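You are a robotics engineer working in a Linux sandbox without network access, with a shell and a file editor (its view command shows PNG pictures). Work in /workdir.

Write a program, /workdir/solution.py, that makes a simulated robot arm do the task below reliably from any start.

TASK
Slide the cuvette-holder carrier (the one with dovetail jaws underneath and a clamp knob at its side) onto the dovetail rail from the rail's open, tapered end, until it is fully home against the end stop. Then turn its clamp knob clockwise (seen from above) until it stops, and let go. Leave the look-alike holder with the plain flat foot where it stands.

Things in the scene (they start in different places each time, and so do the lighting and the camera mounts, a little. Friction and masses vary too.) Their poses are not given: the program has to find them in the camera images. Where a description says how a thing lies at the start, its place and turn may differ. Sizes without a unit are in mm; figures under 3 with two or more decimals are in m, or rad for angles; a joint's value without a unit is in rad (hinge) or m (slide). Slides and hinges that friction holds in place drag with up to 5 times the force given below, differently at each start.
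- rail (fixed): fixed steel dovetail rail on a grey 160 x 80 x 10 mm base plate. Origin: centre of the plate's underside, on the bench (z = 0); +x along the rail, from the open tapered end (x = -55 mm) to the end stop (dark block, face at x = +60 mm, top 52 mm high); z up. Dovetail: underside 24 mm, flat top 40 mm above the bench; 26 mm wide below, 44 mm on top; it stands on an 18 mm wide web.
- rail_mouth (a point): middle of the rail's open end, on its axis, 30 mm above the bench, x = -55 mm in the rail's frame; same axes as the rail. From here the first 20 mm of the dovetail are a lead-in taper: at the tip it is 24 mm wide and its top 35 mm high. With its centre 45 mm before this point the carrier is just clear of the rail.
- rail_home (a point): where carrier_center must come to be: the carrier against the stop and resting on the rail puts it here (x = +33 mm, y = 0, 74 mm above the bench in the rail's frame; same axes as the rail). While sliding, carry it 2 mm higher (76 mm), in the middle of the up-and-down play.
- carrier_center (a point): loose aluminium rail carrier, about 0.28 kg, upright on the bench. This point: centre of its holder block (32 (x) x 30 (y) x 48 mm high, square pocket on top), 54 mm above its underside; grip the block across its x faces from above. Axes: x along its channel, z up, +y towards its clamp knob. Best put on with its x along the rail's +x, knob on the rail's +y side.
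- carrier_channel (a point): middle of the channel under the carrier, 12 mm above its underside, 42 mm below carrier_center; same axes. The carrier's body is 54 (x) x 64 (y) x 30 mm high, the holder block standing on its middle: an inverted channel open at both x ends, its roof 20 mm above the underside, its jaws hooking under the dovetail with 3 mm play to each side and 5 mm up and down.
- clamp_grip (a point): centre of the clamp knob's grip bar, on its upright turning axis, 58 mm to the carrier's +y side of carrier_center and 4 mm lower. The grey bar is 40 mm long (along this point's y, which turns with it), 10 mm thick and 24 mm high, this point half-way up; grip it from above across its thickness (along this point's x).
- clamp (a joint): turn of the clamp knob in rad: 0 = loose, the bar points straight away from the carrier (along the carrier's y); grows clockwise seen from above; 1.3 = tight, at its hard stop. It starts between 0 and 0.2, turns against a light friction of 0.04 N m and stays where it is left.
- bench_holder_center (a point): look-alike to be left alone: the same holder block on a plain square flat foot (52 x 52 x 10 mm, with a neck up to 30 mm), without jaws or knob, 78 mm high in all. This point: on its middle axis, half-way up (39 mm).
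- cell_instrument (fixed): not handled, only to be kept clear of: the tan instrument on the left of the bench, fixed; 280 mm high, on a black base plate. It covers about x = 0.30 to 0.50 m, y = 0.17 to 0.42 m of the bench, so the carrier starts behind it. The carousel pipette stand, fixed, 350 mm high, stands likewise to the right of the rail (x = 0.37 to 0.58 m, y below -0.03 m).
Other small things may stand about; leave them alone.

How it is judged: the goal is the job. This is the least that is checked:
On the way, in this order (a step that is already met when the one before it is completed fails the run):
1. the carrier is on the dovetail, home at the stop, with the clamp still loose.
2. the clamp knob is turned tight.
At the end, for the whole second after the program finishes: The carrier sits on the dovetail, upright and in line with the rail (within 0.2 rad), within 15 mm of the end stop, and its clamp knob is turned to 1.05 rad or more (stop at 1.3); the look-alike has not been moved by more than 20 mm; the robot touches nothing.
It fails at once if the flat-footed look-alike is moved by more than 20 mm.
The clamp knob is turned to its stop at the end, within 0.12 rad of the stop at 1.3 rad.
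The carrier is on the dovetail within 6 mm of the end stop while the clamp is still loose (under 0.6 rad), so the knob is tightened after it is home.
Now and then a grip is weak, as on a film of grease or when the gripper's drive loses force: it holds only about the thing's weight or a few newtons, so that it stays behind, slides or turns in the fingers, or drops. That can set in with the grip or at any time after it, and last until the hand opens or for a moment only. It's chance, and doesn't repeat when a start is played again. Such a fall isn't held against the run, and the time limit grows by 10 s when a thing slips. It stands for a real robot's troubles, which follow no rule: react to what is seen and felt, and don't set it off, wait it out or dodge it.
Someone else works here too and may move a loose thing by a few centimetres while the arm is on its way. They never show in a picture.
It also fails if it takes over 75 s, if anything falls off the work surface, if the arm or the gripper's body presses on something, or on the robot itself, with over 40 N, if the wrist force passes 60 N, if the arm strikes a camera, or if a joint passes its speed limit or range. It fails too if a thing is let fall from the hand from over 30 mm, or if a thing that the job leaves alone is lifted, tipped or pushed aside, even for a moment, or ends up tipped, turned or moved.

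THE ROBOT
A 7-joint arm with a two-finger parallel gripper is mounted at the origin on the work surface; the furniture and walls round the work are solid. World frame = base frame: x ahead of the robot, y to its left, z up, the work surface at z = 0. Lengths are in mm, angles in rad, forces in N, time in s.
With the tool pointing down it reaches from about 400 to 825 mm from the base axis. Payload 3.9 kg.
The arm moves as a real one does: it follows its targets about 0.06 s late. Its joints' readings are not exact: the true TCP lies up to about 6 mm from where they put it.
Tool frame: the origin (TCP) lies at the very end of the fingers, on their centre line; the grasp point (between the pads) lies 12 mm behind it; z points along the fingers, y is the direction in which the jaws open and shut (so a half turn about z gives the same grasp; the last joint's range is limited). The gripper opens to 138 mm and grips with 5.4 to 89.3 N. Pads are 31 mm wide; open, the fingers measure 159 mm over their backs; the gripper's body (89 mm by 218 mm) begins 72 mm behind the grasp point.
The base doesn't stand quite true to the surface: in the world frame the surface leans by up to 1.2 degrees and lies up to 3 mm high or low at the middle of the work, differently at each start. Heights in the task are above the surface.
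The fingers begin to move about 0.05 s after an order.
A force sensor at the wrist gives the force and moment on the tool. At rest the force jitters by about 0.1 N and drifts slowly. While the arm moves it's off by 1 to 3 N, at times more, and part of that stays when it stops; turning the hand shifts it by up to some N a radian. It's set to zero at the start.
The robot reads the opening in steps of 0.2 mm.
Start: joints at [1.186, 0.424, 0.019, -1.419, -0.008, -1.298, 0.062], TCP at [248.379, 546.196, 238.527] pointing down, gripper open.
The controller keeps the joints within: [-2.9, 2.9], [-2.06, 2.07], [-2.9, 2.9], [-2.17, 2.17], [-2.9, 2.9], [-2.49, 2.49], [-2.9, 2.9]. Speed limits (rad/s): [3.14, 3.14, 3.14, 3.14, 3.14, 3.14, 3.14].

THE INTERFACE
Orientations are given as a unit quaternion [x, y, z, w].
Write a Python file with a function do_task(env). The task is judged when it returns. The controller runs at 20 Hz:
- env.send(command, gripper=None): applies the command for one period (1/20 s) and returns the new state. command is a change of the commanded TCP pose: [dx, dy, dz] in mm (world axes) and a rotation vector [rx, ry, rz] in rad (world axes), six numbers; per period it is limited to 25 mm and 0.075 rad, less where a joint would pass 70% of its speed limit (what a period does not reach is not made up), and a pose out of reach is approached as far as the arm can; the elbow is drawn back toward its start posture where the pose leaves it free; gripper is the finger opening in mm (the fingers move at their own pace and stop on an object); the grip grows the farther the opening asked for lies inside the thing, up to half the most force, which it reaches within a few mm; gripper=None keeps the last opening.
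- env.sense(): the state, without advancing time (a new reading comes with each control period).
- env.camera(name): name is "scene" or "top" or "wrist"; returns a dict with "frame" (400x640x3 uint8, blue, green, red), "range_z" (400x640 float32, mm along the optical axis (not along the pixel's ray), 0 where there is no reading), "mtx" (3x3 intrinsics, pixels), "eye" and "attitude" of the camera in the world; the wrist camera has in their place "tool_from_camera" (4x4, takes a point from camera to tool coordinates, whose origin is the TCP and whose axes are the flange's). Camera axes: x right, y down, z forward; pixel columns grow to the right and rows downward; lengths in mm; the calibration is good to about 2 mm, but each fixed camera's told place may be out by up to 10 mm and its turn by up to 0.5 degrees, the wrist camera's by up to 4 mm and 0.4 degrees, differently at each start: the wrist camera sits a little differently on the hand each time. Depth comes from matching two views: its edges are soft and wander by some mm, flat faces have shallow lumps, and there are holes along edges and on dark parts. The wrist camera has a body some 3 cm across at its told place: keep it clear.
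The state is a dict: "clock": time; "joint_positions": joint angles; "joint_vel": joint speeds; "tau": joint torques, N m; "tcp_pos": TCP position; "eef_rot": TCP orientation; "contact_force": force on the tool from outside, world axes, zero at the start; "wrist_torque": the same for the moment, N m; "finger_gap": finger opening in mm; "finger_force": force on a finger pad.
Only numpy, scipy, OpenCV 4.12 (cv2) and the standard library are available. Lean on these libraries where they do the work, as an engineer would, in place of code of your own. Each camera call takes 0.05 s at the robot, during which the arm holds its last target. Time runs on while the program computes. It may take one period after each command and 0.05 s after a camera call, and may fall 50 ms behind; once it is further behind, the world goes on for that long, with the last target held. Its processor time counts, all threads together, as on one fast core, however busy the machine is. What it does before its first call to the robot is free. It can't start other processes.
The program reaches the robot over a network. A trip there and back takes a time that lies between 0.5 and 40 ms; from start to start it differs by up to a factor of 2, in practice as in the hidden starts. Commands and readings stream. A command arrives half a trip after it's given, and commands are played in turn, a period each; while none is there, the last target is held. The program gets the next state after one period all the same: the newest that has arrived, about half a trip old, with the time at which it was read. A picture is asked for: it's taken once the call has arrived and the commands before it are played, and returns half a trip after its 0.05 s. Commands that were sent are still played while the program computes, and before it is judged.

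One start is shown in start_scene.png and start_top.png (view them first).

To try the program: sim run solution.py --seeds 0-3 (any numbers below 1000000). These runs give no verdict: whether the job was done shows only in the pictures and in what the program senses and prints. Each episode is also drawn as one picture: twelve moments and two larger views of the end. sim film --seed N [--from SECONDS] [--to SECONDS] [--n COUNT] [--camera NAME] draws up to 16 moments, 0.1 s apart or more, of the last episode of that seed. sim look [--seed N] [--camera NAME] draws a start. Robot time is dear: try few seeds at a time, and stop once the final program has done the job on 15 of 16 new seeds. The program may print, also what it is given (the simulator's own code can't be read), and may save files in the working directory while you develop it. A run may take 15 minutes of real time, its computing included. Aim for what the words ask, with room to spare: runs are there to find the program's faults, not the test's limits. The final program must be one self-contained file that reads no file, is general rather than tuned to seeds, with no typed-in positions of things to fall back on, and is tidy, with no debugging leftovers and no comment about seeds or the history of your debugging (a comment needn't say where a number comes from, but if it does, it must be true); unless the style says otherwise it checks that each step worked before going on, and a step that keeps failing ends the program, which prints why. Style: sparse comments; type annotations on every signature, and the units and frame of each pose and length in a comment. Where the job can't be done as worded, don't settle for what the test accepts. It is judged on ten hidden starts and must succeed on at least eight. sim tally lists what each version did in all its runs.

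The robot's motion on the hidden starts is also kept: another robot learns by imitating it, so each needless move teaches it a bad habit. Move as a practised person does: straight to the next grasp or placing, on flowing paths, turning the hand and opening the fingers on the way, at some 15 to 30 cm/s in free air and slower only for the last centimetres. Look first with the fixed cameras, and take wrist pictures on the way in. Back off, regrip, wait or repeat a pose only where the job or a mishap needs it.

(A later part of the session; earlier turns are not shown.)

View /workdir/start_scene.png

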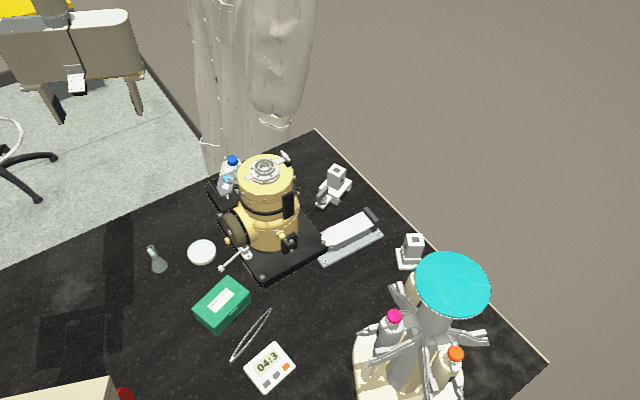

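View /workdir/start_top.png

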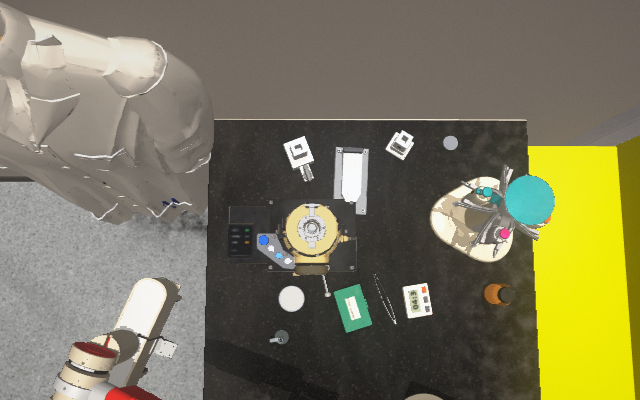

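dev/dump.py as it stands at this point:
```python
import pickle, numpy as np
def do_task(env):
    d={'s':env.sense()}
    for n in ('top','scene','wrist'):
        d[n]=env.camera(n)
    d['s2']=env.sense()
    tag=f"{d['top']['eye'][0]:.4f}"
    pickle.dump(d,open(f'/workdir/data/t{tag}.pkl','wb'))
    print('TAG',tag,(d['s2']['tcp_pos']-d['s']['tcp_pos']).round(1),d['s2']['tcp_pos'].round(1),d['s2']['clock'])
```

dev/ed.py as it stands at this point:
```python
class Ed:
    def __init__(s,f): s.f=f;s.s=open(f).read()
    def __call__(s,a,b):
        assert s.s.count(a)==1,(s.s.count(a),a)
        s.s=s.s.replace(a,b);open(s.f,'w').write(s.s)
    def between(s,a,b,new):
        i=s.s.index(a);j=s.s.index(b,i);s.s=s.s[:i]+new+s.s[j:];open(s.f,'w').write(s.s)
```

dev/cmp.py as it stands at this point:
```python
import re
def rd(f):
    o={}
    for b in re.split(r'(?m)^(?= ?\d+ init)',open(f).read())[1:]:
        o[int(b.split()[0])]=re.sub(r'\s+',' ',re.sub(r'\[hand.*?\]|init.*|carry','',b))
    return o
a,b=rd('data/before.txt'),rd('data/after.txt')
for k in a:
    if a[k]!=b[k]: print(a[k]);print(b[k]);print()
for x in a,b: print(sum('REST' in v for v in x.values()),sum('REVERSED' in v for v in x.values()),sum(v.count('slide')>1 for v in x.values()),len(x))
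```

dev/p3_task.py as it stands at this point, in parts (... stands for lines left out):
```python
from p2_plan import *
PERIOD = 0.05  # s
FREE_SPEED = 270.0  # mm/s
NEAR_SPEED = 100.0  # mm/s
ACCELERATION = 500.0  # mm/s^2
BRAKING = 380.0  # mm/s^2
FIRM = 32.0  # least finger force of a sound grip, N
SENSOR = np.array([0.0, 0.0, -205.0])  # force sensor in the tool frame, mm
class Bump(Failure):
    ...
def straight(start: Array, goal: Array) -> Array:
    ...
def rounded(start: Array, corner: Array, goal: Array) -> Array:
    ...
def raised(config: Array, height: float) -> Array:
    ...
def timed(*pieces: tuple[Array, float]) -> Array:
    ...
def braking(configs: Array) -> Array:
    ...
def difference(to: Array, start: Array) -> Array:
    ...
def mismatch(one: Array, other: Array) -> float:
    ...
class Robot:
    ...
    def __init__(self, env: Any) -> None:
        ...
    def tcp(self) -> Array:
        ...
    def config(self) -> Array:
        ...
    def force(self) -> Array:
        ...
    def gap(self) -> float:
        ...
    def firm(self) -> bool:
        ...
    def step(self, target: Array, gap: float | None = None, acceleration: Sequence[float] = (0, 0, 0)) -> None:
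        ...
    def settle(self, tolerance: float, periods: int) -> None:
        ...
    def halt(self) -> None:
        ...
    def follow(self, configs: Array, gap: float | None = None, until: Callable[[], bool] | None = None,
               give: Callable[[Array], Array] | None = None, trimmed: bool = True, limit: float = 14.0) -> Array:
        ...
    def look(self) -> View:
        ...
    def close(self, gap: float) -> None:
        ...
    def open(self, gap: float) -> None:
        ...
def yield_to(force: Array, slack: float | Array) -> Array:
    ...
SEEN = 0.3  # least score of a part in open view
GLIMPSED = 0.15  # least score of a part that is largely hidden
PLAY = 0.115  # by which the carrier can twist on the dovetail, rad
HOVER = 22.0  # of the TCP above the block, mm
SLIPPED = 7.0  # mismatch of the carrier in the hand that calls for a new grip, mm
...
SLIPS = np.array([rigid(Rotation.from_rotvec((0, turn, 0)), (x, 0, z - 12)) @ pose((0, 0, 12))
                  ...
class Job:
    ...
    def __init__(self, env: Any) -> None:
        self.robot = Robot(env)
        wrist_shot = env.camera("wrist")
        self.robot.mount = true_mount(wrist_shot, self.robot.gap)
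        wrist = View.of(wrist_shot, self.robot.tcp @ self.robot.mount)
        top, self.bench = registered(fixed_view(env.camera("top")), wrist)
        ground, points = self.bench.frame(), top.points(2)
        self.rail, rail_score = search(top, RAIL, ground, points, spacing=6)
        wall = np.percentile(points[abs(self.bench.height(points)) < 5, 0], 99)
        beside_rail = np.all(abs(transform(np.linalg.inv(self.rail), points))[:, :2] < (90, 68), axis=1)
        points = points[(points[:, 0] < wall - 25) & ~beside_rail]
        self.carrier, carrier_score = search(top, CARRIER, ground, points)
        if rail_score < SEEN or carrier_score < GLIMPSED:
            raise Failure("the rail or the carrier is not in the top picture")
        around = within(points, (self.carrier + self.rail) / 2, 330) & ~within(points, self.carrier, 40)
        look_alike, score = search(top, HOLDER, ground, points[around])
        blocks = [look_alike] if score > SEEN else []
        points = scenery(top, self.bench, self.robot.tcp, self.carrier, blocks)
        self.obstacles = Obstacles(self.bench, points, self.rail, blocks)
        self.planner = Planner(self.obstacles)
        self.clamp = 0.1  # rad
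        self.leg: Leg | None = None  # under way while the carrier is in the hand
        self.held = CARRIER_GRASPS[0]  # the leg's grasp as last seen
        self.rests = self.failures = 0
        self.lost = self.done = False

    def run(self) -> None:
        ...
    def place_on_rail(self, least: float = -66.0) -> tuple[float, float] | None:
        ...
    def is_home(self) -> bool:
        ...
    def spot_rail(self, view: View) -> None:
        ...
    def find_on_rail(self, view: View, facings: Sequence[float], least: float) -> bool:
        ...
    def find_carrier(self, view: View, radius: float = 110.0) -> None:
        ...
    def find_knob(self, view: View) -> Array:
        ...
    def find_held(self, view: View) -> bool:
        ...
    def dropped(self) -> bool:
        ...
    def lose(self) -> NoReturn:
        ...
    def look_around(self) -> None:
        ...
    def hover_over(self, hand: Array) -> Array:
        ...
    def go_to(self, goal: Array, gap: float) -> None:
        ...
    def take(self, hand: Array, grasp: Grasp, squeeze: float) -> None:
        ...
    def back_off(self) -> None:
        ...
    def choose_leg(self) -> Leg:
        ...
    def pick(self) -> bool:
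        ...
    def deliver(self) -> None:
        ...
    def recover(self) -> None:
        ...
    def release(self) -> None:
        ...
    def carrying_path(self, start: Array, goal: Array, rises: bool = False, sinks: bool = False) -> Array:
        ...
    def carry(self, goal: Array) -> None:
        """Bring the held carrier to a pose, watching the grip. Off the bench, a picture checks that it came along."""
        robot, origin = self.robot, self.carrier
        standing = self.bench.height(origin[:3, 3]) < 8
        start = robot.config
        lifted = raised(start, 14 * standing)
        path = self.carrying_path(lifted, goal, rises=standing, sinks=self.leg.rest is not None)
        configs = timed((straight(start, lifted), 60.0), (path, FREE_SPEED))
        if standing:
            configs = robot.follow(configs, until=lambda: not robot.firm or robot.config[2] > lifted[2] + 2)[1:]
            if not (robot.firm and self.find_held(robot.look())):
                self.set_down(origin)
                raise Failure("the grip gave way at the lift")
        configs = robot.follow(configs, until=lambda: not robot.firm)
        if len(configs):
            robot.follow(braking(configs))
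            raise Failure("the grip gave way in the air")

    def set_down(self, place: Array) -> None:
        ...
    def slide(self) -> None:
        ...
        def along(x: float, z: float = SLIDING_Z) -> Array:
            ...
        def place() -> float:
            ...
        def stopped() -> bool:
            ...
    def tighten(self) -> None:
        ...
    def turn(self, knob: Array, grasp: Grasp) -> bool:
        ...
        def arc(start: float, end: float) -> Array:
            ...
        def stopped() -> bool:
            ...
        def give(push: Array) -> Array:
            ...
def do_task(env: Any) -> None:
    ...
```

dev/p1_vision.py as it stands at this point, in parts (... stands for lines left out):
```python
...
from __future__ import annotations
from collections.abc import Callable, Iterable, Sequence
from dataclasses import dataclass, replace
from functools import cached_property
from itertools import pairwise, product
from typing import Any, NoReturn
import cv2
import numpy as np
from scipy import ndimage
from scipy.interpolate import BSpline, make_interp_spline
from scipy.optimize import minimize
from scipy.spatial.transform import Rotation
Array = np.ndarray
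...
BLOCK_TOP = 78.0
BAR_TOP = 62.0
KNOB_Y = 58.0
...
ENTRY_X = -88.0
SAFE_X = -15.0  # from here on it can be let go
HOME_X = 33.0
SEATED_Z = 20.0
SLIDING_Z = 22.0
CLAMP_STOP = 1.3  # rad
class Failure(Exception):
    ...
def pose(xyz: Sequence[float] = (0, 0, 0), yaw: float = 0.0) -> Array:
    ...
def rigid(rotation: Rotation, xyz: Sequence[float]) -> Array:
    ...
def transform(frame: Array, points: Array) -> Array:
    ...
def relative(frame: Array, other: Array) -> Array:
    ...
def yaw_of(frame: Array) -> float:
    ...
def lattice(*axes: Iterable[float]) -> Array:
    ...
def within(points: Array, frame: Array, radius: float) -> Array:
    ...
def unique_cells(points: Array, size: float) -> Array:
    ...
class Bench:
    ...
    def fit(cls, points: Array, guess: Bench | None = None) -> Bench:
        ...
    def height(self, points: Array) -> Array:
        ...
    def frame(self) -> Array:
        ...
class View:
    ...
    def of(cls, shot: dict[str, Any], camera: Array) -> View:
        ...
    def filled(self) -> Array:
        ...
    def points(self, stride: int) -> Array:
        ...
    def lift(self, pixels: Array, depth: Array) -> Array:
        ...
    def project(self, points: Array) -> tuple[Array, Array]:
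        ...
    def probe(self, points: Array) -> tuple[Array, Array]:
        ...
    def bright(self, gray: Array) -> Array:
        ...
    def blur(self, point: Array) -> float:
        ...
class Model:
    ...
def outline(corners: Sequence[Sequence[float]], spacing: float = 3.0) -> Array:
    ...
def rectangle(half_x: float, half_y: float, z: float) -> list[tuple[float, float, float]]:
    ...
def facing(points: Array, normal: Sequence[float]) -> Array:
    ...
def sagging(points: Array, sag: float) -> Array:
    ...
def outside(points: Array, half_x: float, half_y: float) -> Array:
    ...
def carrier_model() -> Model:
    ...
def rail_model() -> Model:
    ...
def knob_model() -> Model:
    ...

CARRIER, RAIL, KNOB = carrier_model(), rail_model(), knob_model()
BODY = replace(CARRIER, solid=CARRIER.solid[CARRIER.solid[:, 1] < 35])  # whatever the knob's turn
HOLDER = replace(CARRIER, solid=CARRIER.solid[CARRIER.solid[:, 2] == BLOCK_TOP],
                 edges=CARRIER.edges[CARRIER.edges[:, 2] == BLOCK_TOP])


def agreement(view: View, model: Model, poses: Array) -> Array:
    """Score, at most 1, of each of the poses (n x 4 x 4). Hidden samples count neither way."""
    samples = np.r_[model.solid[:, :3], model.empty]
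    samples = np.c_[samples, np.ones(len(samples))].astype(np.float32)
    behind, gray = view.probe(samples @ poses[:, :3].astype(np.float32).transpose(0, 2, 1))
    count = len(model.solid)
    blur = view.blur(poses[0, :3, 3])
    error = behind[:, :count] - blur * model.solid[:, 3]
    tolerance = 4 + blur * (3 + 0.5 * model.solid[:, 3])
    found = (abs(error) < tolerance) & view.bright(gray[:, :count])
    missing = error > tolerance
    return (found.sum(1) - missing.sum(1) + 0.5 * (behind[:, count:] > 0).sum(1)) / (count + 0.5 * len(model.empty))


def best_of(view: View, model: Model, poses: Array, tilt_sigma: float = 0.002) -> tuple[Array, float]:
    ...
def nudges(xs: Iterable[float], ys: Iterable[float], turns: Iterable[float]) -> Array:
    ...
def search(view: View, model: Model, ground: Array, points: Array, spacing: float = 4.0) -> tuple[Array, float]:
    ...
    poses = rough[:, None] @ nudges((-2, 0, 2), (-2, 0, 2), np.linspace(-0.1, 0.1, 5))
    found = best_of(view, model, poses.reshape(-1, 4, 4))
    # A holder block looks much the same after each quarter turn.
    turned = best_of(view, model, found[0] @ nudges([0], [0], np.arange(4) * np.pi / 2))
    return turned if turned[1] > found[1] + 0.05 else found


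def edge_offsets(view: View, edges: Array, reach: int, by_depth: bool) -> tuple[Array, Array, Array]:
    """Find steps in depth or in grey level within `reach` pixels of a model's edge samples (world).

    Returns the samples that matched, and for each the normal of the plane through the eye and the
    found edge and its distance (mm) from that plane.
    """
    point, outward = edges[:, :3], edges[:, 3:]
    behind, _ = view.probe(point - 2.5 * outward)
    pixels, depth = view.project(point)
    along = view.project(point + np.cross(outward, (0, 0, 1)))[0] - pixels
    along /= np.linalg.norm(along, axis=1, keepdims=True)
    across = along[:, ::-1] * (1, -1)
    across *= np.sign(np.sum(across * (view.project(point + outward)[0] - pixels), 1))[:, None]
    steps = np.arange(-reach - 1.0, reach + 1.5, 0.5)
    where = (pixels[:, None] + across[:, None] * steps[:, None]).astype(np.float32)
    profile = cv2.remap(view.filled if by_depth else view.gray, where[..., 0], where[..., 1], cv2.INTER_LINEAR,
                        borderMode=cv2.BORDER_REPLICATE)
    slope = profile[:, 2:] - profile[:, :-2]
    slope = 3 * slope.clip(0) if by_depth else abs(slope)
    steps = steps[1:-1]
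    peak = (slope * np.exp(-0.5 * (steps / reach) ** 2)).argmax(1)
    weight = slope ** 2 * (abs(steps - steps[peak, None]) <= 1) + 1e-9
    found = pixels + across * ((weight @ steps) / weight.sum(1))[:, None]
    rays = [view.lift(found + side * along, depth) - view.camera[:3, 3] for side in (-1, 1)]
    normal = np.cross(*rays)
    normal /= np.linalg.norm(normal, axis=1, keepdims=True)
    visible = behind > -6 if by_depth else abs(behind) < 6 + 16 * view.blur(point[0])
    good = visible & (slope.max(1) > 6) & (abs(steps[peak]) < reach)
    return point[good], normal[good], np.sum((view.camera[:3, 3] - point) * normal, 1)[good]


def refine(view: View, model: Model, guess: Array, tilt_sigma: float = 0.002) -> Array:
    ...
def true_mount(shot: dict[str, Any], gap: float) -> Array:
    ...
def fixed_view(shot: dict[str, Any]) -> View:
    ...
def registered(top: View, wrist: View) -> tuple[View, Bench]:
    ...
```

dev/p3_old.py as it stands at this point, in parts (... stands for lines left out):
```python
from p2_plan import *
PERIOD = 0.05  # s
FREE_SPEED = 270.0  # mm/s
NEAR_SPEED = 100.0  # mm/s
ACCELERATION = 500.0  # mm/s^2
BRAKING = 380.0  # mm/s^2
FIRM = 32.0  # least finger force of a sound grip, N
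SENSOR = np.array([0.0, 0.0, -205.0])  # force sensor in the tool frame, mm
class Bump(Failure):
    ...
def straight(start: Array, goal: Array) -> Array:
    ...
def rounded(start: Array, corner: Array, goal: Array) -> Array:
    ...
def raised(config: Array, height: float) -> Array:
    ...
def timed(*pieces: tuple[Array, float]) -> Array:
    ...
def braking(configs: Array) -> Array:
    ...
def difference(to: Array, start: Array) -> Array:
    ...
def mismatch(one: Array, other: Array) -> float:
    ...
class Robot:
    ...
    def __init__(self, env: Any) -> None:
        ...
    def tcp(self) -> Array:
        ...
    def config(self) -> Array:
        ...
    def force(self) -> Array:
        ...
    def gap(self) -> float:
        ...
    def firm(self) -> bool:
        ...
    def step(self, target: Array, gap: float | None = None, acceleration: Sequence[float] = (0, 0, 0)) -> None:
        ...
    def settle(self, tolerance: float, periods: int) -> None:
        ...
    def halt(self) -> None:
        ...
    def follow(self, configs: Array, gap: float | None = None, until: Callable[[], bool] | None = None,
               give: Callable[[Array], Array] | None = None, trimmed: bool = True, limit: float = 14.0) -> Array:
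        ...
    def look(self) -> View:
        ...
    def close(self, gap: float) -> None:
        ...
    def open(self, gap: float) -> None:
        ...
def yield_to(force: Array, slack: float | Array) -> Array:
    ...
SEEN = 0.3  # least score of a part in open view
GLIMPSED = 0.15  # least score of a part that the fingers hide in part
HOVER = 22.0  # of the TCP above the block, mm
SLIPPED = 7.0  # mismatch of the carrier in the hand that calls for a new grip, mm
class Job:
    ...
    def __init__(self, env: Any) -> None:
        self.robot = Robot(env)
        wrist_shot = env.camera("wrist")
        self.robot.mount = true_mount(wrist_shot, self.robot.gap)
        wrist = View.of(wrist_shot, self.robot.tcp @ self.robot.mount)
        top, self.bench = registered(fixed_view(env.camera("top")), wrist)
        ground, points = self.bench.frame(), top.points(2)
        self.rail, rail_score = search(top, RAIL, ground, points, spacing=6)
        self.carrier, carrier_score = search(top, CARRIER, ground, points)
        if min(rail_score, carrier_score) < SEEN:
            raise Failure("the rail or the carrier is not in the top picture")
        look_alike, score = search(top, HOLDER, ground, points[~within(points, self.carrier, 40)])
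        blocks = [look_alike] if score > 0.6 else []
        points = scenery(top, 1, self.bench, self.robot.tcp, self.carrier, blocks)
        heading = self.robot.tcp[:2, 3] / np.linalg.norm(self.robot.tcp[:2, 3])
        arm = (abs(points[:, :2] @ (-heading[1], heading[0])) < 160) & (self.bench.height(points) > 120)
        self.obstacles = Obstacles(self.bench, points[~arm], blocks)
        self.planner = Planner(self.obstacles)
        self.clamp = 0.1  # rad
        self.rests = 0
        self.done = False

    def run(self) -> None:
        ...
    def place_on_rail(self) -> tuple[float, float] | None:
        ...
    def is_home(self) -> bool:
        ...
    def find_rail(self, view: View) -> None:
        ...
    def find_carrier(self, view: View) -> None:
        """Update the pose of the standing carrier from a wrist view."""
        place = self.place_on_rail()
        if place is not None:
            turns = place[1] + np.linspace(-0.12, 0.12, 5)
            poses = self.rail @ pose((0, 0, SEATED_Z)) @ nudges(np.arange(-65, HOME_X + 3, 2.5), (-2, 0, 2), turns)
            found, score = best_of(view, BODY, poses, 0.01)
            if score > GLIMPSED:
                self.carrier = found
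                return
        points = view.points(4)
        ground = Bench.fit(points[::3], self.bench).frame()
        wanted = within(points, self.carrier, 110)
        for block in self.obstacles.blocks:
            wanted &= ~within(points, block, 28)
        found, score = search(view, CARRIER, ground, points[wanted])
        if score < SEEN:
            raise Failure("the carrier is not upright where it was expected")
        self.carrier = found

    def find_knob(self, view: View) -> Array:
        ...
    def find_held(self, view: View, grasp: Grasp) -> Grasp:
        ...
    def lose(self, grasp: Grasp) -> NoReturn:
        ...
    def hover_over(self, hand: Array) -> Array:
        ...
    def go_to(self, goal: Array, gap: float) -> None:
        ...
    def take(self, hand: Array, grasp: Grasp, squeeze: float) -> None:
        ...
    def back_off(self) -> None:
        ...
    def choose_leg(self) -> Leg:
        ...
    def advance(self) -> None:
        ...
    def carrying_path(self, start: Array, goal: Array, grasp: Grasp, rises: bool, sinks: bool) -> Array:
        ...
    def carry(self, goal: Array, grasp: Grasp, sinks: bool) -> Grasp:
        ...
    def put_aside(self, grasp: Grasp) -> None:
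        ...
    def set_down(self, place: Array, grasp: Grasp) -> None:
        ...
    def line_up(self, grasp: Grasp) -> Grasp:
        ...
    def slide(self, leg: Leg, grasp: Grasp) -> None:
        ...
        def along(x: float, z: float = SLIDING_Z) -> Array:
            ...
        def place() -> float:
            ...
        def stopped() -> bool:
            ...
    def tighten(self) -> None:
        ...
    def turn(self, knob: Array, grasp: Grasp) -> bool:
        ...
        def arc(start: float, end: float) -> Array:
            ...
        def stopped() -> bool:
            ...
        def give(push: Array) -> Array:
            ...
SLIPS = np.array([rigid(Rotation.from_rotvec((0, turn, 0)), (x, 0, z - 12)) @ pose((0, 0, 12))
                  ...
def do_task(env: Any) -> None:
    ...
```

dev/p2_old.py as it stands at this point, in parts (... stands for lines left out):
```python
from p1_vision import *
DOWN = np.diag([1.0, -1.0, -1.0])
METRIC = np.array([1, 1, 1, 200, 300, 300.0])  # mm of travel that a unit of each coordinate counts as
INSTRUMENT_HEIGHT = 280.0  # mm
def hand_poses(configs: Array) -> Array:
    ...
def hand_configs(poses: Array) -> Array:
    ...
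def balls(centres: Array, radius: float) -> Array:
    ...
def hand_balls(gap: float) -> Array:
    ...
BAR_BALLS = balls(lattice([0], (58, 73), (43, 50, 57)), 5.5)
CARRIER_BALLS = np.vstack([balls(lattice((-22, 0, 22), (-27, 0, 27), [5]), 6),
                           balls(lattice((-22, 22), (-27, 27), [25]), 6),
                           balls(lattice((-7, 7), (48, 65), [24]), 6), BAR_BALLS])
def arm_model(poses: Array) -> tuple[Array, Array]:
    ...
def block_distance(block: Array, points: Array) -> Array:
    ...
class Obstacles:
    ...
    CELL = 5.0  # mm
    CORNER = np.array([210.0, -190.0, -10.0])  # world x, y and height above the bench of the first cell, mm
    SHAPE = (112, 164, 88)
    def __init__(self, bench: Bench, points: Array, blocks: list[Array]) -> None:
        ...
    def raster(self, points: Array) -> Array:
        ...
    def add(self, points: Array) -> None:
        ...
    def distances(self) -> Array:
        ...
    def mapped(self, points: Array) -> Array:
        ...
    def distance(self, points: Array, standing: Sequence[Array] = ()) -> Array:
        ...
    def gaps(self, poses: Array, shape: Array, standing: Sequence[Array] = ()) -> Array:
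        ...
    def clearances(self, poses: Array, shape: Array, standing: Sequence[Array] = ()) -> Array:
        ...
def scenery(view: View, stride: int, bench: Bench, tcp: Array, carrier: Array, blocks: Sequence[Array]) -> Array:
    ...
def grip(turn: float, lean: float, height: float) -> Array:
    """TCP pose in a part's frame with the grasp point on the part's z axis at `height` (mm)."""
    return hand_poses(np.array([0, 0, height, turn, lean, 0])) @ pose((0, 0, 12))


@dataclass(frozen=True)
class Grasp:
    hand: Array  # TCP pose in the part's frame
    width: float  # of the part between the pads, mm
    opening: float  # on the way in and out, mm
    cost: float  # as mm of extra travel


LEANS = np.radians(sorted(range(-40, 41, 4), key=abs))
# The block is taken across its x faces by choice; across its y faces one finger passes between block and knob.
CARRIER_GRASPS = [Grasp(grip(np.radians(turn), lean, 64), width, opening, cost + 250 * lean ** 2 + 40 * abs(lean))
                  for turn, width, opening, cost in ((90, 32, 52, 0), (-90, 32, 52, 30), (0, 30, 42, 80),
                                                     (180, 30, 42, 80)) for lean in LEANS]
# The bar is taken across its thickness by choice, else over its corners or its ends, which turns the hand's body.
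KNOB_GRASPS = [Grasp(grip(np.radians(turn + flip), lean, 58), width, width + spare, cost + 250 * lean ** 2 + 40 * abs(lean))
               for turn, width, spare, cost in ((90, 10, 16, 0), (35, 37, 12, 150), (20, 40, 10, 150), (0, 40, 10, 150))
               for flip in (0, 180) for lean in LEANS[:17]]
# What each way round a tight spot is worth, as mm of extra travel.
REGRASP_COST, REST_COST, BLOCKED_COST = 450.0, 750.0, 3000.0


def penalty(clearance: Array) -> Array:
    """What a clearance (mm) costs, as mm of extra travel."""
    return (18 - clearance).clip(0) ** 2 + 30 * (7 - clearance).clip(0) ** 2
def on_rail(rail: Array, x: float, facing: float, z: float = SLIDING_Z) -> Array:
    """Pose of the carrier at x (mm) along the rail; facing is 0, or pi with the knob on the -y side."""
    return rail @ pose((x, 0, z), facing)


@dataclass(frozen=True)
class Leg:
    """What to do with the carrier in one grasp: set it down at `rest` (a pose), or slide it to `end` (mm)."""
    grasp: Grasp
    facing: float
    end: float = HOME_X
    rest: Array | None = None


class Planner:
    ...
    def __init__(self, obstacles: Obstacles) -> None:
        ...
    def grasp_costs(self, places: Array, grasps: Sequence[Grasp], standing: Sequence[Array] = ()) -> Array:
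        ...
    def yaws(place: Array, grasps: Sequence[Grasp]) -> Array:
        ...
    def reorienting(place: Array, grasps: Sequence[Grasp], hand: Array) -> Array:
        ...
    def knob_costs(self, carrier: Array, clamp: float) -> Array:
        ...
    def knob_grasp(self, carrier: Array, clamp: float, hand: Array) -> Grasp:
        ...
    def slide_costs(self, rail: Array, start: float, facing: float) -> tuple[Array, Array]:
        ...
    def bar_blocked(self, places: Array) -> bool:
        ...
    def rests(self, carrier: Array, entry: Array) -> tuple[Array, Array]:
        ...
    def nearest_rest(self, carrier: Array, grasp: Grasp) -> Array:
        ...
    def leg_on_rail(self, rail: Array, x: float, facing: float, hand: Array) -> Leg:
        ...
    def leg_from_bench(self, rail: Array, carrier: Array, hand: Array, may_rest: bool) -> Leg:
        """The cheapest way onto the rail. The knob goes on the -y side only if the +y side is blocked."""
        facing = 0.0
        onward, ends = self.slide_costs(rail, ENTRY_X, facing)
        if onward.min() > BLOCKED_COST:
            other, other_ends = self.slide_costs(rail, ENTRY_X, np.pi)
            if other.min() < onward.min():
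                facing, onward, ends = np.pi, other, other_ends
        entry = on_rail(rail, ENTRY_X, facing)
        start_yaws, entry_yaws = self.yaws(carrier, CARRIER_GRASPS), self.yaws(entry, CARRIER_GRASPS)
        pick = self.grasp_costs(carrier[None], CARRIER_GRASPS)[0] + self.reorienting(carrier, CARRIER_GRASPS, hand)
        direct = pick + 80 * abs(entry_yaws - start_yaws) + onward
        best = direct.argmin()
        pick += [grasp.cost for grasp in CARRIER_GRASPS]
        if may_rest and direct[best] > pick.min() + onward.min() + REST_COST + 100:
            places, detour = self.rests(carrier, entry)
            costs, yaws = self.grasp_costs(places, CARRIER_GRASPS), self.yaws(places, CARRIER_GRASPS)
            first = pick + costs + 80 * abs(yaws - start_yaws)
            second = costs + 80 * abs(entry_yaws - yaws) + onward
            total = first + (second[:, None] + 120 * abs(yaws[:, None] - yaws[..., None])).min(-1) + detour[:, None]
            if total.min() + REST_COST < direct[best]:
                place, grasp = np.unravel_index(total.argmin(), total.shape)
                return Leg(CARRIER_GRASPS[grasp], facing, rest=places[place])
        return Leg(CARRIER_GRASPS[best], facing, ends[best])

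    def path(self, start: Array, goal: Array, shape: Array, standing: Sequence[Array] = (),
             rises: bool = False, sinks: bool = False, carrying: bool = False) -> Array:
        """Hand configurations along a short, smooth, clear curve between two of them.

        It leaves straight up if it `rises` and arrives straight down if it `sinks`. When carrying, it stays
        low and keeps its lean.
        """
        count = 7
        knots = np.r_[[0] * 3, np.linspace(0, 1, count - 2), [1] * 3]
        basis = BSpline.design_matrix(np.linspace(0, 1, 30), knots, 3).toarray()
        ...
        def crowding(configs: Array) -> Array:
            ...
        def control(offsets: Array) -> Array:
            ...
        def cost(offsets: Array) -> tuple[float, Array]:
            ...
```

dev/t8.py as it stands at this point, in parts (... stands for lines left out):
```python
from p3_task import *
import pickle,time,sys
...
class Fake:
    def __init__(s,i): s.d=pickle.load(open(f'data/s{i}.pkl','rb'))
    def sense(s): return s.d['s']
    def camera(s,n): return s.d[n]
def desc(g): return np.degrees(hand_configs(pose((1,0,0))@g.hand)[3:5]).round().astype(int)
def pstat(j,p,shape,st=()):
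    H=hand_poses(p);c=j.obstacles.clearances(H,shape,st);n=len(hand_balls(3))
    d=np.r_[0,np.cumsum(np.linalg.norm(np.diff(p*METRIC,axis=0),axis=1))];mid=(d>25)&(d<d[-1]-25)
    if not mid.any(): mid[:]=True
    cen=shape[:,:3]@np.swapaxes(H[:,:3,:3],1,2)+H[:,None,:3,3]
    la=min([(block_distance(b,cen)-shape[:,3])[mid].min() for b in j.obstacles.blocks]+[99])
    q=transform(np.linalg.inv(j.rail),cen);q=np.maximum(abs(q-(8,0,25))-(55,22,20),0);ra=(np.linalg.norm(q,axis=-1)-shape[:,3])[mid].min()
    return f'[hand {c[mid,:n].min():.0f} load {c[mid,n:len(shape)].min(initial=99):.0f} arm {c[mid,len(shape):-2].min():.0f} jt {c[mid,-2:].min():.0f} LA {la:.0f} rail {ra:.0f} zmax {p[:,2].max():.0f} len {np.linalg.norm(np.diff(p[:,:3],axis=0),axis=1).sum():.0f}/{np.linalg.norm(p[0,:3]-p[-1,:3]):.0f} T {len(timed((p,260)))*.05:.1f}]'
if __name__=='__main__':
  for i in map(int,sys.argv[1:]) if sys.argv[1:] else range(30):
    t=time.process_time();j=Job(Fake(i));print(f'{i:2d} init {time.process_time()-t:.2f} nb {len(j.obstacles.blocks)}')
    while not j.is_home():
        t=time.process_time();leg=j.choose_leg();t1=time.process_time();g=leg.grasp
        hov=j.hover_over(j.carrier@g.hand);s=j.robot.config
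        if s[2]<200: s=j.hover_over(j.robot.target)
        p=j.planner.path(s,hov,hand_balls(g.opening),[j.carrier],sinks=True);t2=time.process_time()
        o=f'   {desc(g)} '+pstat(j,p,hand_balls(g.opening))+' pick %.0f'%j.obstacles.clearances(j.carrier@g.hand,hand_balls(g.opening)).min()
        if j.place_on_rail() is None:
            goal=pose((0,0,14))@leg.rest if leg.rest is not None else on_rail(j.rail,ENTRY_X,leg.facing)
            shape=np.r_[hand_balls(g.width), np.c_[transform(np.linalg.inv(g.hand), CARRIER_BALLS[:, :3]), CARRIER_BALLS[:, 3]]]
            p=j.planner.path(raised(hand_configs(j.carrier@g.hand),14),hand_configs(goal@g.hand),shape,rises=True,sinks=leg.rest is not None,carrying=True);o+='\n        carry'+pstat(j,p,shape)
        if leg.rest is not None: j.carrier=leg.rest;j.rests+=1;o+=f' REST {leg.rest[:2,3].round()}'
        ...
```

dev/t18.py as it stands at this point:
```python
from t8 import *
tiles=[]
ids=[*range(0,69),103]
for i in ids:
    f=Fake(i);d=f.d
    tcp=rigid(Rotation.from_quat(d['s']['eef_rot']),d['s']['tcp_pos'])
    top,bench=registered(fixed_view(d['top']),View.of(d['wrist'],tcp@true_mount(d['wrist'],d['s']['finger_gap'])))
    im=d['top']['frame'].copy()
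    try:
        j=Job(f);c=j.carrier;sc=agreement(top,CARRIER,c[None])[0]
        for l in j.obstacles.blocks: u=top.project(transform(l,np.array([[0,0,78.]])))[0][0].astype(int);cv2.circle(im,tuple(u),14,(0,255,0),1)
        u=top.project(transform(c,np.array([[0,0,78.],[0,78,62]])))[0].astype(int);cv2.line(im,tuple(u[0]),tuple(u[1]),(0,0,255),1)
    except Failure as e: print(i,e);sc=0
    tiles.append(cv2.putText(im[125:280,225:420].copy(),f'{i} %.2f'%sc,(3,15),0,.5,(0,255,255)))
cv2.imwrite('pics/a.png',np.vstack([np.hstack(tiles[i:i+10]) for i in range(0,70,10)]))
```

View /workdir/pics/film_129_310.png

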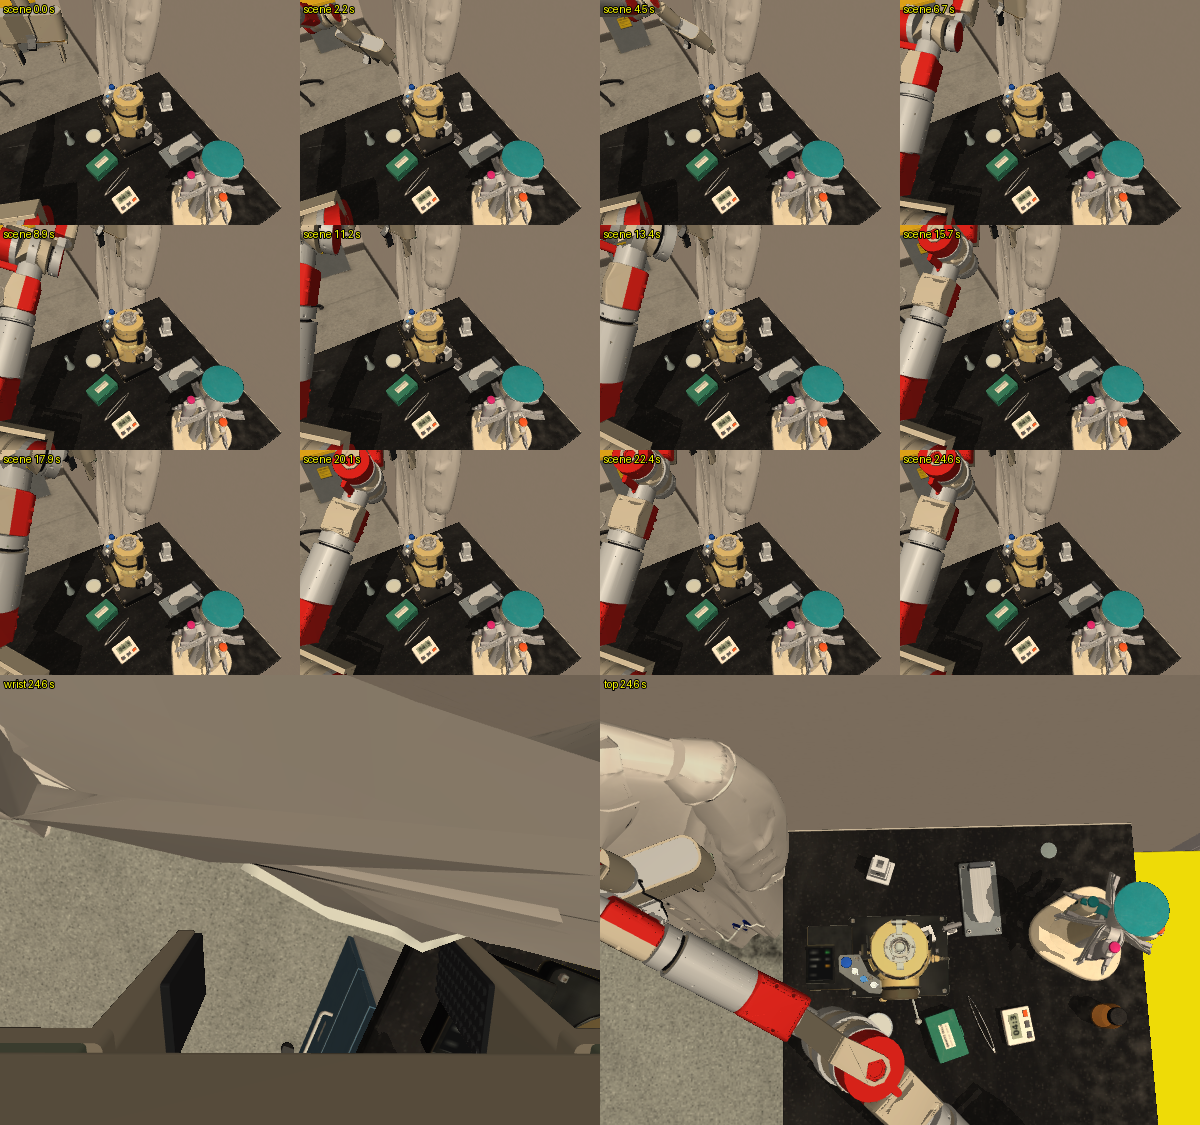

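```bash
cd /workdir; export OMP_NUM_THREADS=1 OPENBLAS_NUM_THREADS=1; sim run dev/dump.py --seeds 300,310,70-99,104-131 > data/o.txt; python - <<'P'
import re,os
t=open('/workdir/data/o.txt').read()
for blk in re.split(r'(?m)^(?=seed \d+: )',t):
    m=re.match(r'seed (\d+): ',blk);g=re.search(r'TAG (\S+)',blk)
    if m and g: os.rename(f'/workdir/data/t{g[1]}.pkl',f'/workdir/data/s{m[1]}.pkl')
P
tail -2 data/o.txt; cd dev; python - <<'E'
from ed import Ed
r=Ed('p3_task.py')
r.between("        ground, points = self.bench.frame(), top.points(2)","        self.carrier, carrier_score",'''        ground, points = self.bench.frame(), top.points(2)
        bare = (abs(self.bench.height(points)) < 5) & ~top.bright(top.probe(points)[1])
        low, high = np.percentile(points[bare, :2], (1, 99), axis=0)
        points = points[np.all((points[:, :2] > low) & (points[:, :2] < high - (20, 0)), axis=1)]  # over the bench
        self.rail, rail_score = search(top, RAIL, ground, points, spacing=6)
        points = points[np.any(abs(transform(np.linalg.inv(self.rail), points))[:, :2] > (90, 68), axis=1)]
''')
E
cd ..; sed -i 's/^ids=.*/ids=[300,310,41,103,*range(70,100),*range(104,132),*range(0,8)]/' dev/t18.py; python dev/t18.py
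```

View /workdir/pics/a.png

```text
    TAG 338.6944 [-0.   0.1  0.1] [241.1 550.2 238.1] 0.1833
60 run
310 the rail or the carrier is not in the top picture
80 the rail or the carrier is not in the top picture
90 the rail or the carrier is not in the top picture
91 the rail or the carrier is not in the top picture
```

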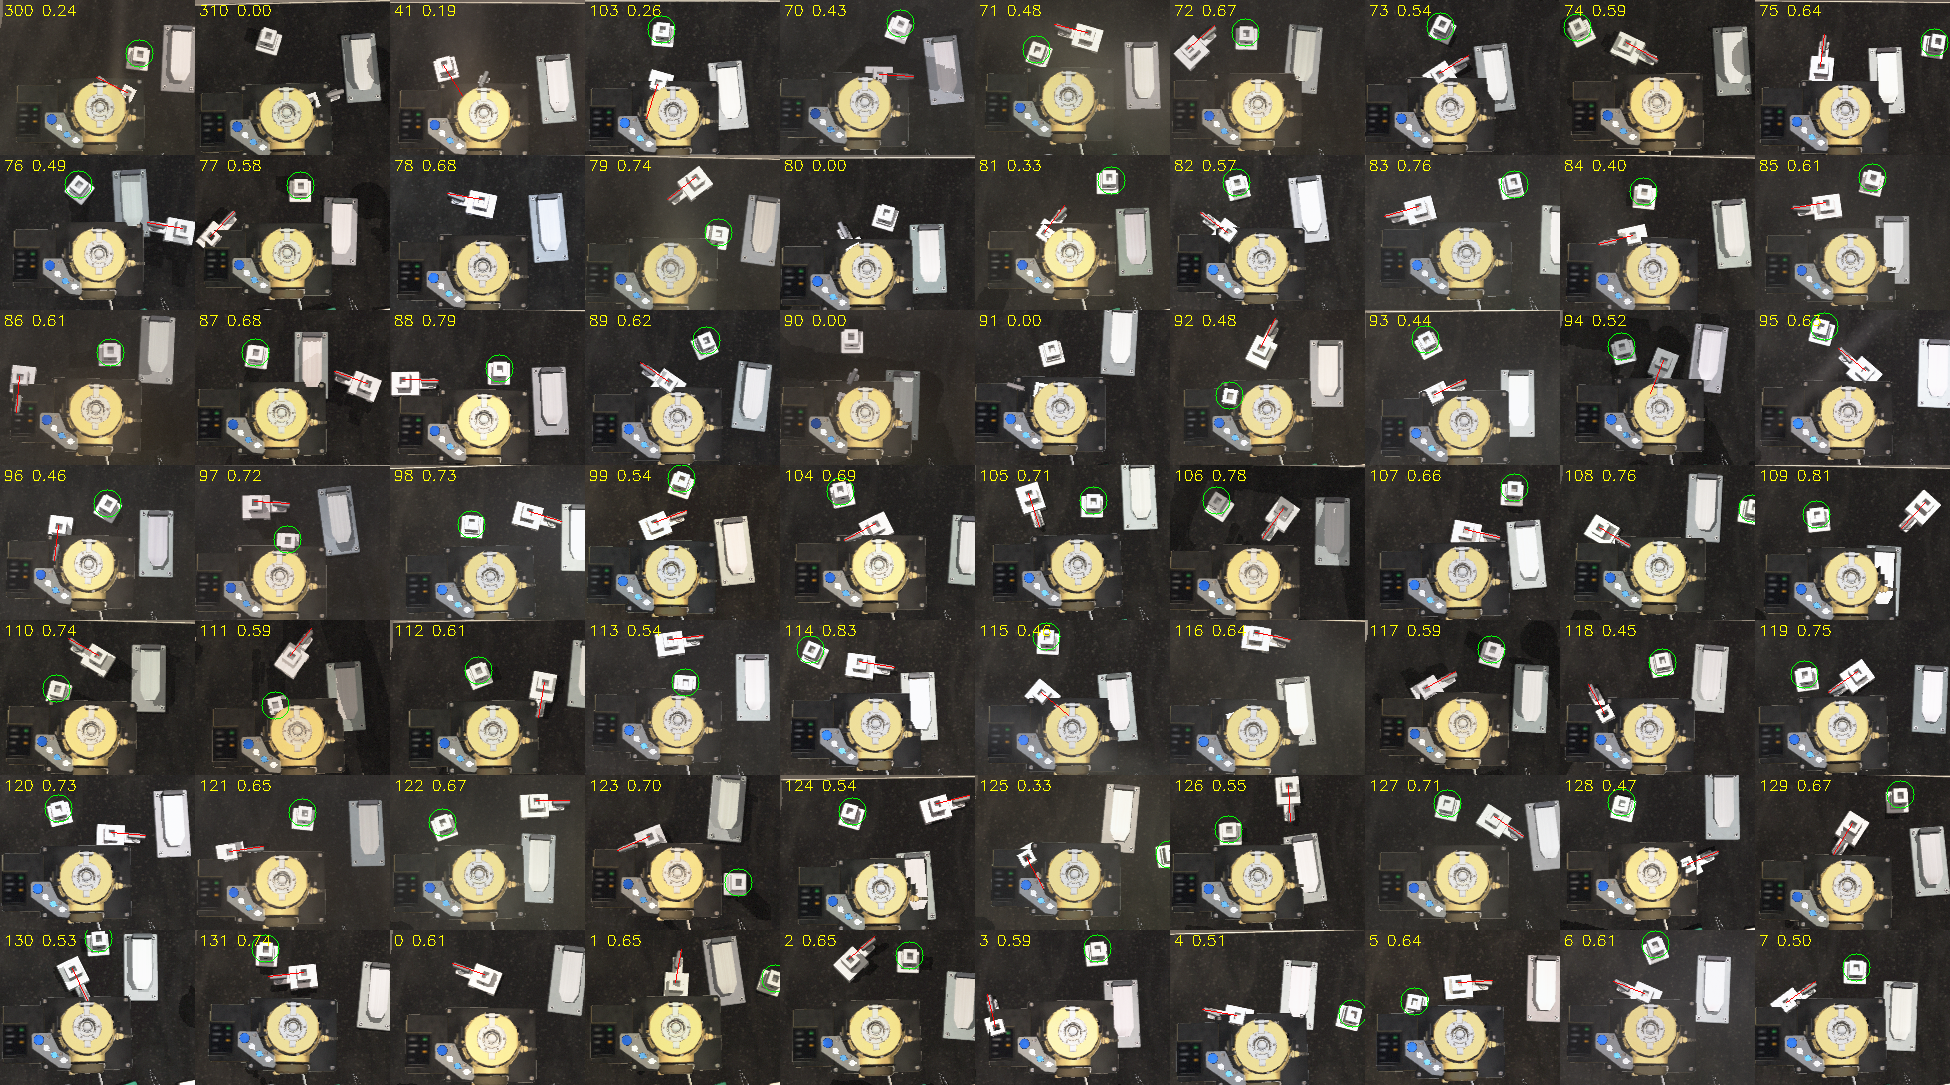

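```bash
cd /workdir/dev; export OMP_NUM_THREADS=1 OPENBLAS_NUM_THREADS=1; cp p1_vision.py p1_old.py; cp p2_plan.py p2_old.py; cp p3_task.py p3_old.py; python - <<'E'
from ed import Ed
r=Ed('p1_vision.py')
r('''

def agreement(''','''# The carrier where little but its knob shows.
TAIL = Model(KNOB.anchor + (0, KNOB_Y, 0), CARRIER.solid[::-1], np.r_[CARRIER.empty, KNOB.empty + (0, KNOB_Y, 0)],
             KNOB.surface + (0, KNOB_Y, 0, 0, 0, 0), KNOB.edges + (0, KNOB_Y, 0, 0, 0, 0))


def agreement(''')
r('''def edge_offsets(''','''def search_carrier(view: View, ground: Array, points: Array) -> tuple[Array, float]:
    """Like search, for the carrier: by its block or, if that is hidden, by its knob."""
    found = search(view, CARRIER, ground, points)
    if found[1] > 0.3:
        return found
    return max(found, search(view, TAIL, ground, points), key=lambda fit: fit[1])


def edge_offsets(''')
r=Ed('p3_task.py')
r('search(top, CARRIER, ground, points)','search_carrier(top, ground, points)')
r('search(view, CARRIER, ground, points[wanted])','search_carrier(view, ground, points[wanted])')
r('''            if not (robot.firm and self.find_held(robot.look())):''','''            if not (robot.firm and (self.leg.by_knob or self.find_held(robot.look()))):''')
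r=Ed('p2_plan.py')
r('''# What each way round''','''# A carrier whose block cannot be reached is lifted out by the bar.
BAR_GRASPS = [replace(grasp, hand=pose((0, KNOB_Y, 0)) @ grasp.hand) for grasp in KNOB_GRASPS if grasp.width == 10]
# What each way round''')
r('''
NUDGE =''','''BURIED_COST = 8000.0  # lifting the carrier by its knob

NUDGE =''')
r('''    rest: Array | None = None
''','''    rest: Array | None = None
    by_knob: bool = False
''')
r.between('''        entry = on_rail(rail, ENTRY_X, facing)
        start_yaws''','    def path','''        entry = on_rail(rail, ENTRY_X, facing)
        entry_yaws = self.yaws(entry, CARRIER_GRASPS)
        onward += BLIND_COST * (np.cos(entry_yaws - yaw_of(rail)) < -0.5)
        block, bar = (self.grasp_costs(carrier[None], grasps).min() for grasps in (CARRIER_GRASPS, BAR_GRASPS))
        by_knob = bool(block > bar + BURIED_COST)
        grasps = BAR_GRASPS if by_knob else CARRIER_GRASPS
        way = np.linalg.norm((hand_configs(carrier @ [grasp.hand for grasp in grasps]) - hand) * METRIC, axis=1)
        pick = self.grasp_costs(carrier[None], grasps, given=True)[0] + self.reorienting(carrier, grasps, hand)
        pick += REGRASP_COST * (way > NUDGE + 20)
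        start_yaws = self.yaws(carrier, grasps)
        direct = np.array([np.inf]) if by_knob else pick + 80 * abs(entry_yaws - start_yaws) + onward
        pick += [grasp.cost for grasp in grasps]
        places, detour = self.rests(carrier, entry)
        rest_cost = REST_COST * 4 ** rested
        if len(places) and direct.min() > pick.min() + onward.min() + rest_cost + 100:
            put_yaws, take_yaws = self.yaws(places, grasps), self.yaws(places, CARRIER_GRASPS)
            put = pick + self.grasp_costs(places, grasps) + 80 * abs(put_yaws - start_yaws) + detour[:, None]
            take = self.grasp_costs(places, CARRIER_GRASPS) + 80 * abs(entry_yaws - take_yaws) + onward
            total = put + (take[:, None] + 120 * abs(take_yaws[:, None] - put_yaws[..., None])).min(-1)
            if total.min() + rest_cost < direct.min():
                place, grasp = np.unravel_index(total.argmin(), total.shape)
                return Leg(grasps[grasp], facing, rest=places[place], by_knob=by_knob)
        if by_knob:
            raise Failure("no free place on the bench to set the carrier down")
        return Leg(CARRIER_GRASPS[direct.argmin()], facing, ends[direct.argmin()])

''')
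r=Ed('t8.py')
r("o+=f' REST {","o+=(' BYKNOB' if leg.by_knob else '')+f' REST {")
E
cd ..; sed -i 's/^ids=.*/ids=[300,310,41,103,80,90,91,81,125,20]/; s/range(0,70,10)/range(0,len(ids),5)/; s/i:i+10/i:i+5/; s/^cv2.imwrite(.pics\/a.png.,\(.*\))$/cv2.imwrite("pics\/a.png",cv2.resize(\1,None,fx=2,fy=2))/' dev/t18.py; python dev/t18.py; cp data/after.txt data/before.txt;  python dev/t8.py $(seq 0 68) 103 > data/after.txt 2>&1; python dev/cmp.py; python dev/t8.py 300 310 80 90 91 81 125 | cut -c1-150
```

View /workdir/pics/a.png

```text
20 [-90 -24] pick -10 slide to 33 cl 17 bar 43 knob [0 0] 9 
20 [90 4] pick 14 BYKNOB REST [594. 167.] [90 4] pick 17 slide to 33 cl 16 bar 43 knob [0 4] 9 

22 [ 0 -24] pick -11 REST [583. 176.] [90 -4] pick 18 slide to 33 cl 25 bar 17 knob [90 0] 11 
22 [90 8] pick 15 BYKNOB REST [403. 76.] [90 0] pick 9 slide to 33 cl 13 bar 17 knob [90 0] 11 

24 [-180 4] pick 13 REST [392. 88.] [-90 -32] pick 8 slide to 33 cl 2 bar 18 REVERSED knob [-90 -16] 19 
24 [-180 4] pick 13 REST [392. 88.] [-90 -32] pick 8 slide to 33 cl 2 bar 17 REVERSED knob [-90 -16] 19 

41 [-90 0] pick 27 slide to 33 cl 25 bar 3 knob [0 0] 9 
41 [-90 -28] pick -10 BYKNOB REST [612. 202.] [-90 -8] pick 6 slide to 33 cl 24 bar 3 knob [0 0] 9 

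103 [-90 28] pick -23 REST [579. 28.] [-90 -16] pick 15 slide to 33 cl 12 bar 41 REVERSED knob [-90 -4] 20 
103 [90 24] pick -1 slide to 33 cl 9 bar 41 REVERSED knob [-90 0] 20 

35 24 17 70
36 24 17 70
300 init 0.34 nb 1
   [90 20] [hand 18 load 99 arm 154 jt 11 LA 99 rail 229 zmax 230 len 433/413 T 2.7] pick -7
        carry[hand 10 load 13 arm 154 jt 9 LA 99 rail 70 zmax 130 len 281/182 T 2.3] REST [416.  52.]
   [90  4] [hand 27 load 99 arm 154 jt 70 LA 99 rail 102 zmax 113 len 15/5 T 1.1] pick 28
        carry[hand 19 load 18 arm 140 jt 45 LA 68 rail 28 zmax 89 len 87/74 T 1.7] slide to -14 cl 15 bar 8
   [ 0 -4] [hand 30 load 99 arm 113 jt 159 LA 72 rail 76 zmax 136 len 19/1 T 2.0] pick 29 slide to 33 cl 24 bar 6
   knob [20 -8] 7
310 init 0.31 nb 1
   [90  4] [hand 17 load 99 arm 71 jt 131 LA 99 rail 80 zmax 230 len 601/491 T 3.8] pick 15
        carry[hand 16 load -9 arm 82 jt 85 LA 95 rail 12 zmax 238 len 472/115 T 3.4] BYKNOB REST [414.  77.]
   [90  0] [hand 33 load 99 arm 154 jt 58 LA 99 rail 71 zmax 115 len 64/57 T 1.1] pick 23
        carry[hand 21 load 16 arm 146 jt 24 LA 99 rail 27 zmax 91 len 87/56 T 2.7] slide to 33 cl 15 bar 28
   knob [90  0] 20
80 init 0.31 nb 1
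   [90 12] [hand 15 load 99 arm 39 jt 256 LA 88 rail 179 zmax 235 len 411/400 T 2.5] pick 18
        carry[hand 4 load -7 arm 5 jt 166 LA 19 rail 40 zmax 266 len 544/239 T 3.7] BYKNOB REST [582.  17.]
   [90 -4] [hand 23 load 99 arm 88 jt 135 LA 99 rail 59 zmax 111 len 64/55 T 1.2] pick 29
        carry[hand 15 load 20 arm 107 jt 12 LA 78 rail 19 zmax 129 len 295/208 T 3.5] slide to 33 cl 13 bar 41 REVERSED
   knob [-90  12] 18
90 init 0.31 nb 1
   [90 28] [hand 19 load 99 arm 154 jt 20 LA 99 rail 190 zmax 238 len 437/413 T 2.8] pick 15
        carry[hand 17 load 10 arm 68 jt 22 LA 99 rail 52 zmax 106 len 219/161 T 2.0] REST [403.  86.]
   [90 20] [hand 21 load 99 arm 76 jt 101 LA 99 rail 70 zmax 117 len 15/3 T 0.9] pick 21
        carry[hand 16 load 2 arm 76 jt -2 LA 99 rail 16 zmax 111 len 134/93 T 1.9] slide to 33 cl -12 bar 38 REVERSED
   knob [-180   16] 9
91 init 0.32 nb 1
   [90 20] [hand 20 load 99 arm 42 jt 228 LA 95 rail 229 zmax 238 len 351/345 T 2.1] pick 4
        carry[hand 7 load -18 arm 7 jt 216 LA 7 rail 27 zmax 268 len 559/284 T 3.6] BYKNOB REST [506.  32.]
   [90  8] [hand 36 load 99 arm 80 jt 171 LA 99 rail 76 zmax 115 len 62/56 T 1.2] pick 42
        carry[hand 12 load 13 arm 143 jt 122 LA 88 rail 22 zmax 95 len 122/96 T 1.7] slide to -14 cl 12 bar 26
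   [  0 -16] [hand 22 load 99 arm 84 jt 147 LA 99 rail 76 zmax 136 len 47/4 T 2.1] pick 27 slide to 33 cl 24 bar 42
   knob [ 35 -28] 1
81 init 0.27 nb 1
   [-180   24] [hand 14 load 99 arm 16 jt 252 LA 99 rail 183 zmax 230 len 390/361 T 2.5] pick -0
        carry[hand 6 load -3 arm 6 jt 170 LA 81 rail 135 zmax 246 len 402/116 T 3.0] REST [602. 286.]
   [90 -8] [hand 12 load 99 arm 20 jt 171 LA 83 rail 154 zmax 118 len 108/7 T 2.2] pick 38
        carry[hand 19 load 22 arm 99 jt 13 LA 25 rail 21 zmax 168 len 420/283 T 3.2] slide to 33 cl 18 bar 41 REVERSED
   knob [-90  12] 18
125 init 0.24 nb 1
   [-90  12] [hand 11 load 99 arm 48 jt 258 LA 99 rail 190 zmax 232 len 330/318 T 2.2] pick 9
        carry[hand 4 load -4 arm 12 jt 239 LA 99 rail 68 zmax 191 len 311/125 T 2.9] REST [582. 302.]
   [90  8] [hand 15 load 99 arm 26 jt 31 LA 99 rail 120 zmax 218 len 254/4 T 3.5] pick 9
        carry[hand 9 load 3 arm 86 jt 18 LA 15 rail 12 zmax 149 len 357/170 T 2.7] slide to -14 cl 9 bar 22 REVERSED
   [180  -8] [hand 29 load 99 arm 96 jt 113 LA 94 rail 76 zmax 133 len 19/2 T 2.1] pick 29 slide to 33 cl 22 bar 36 REVERSED
   knob [-145   -4] 10
```

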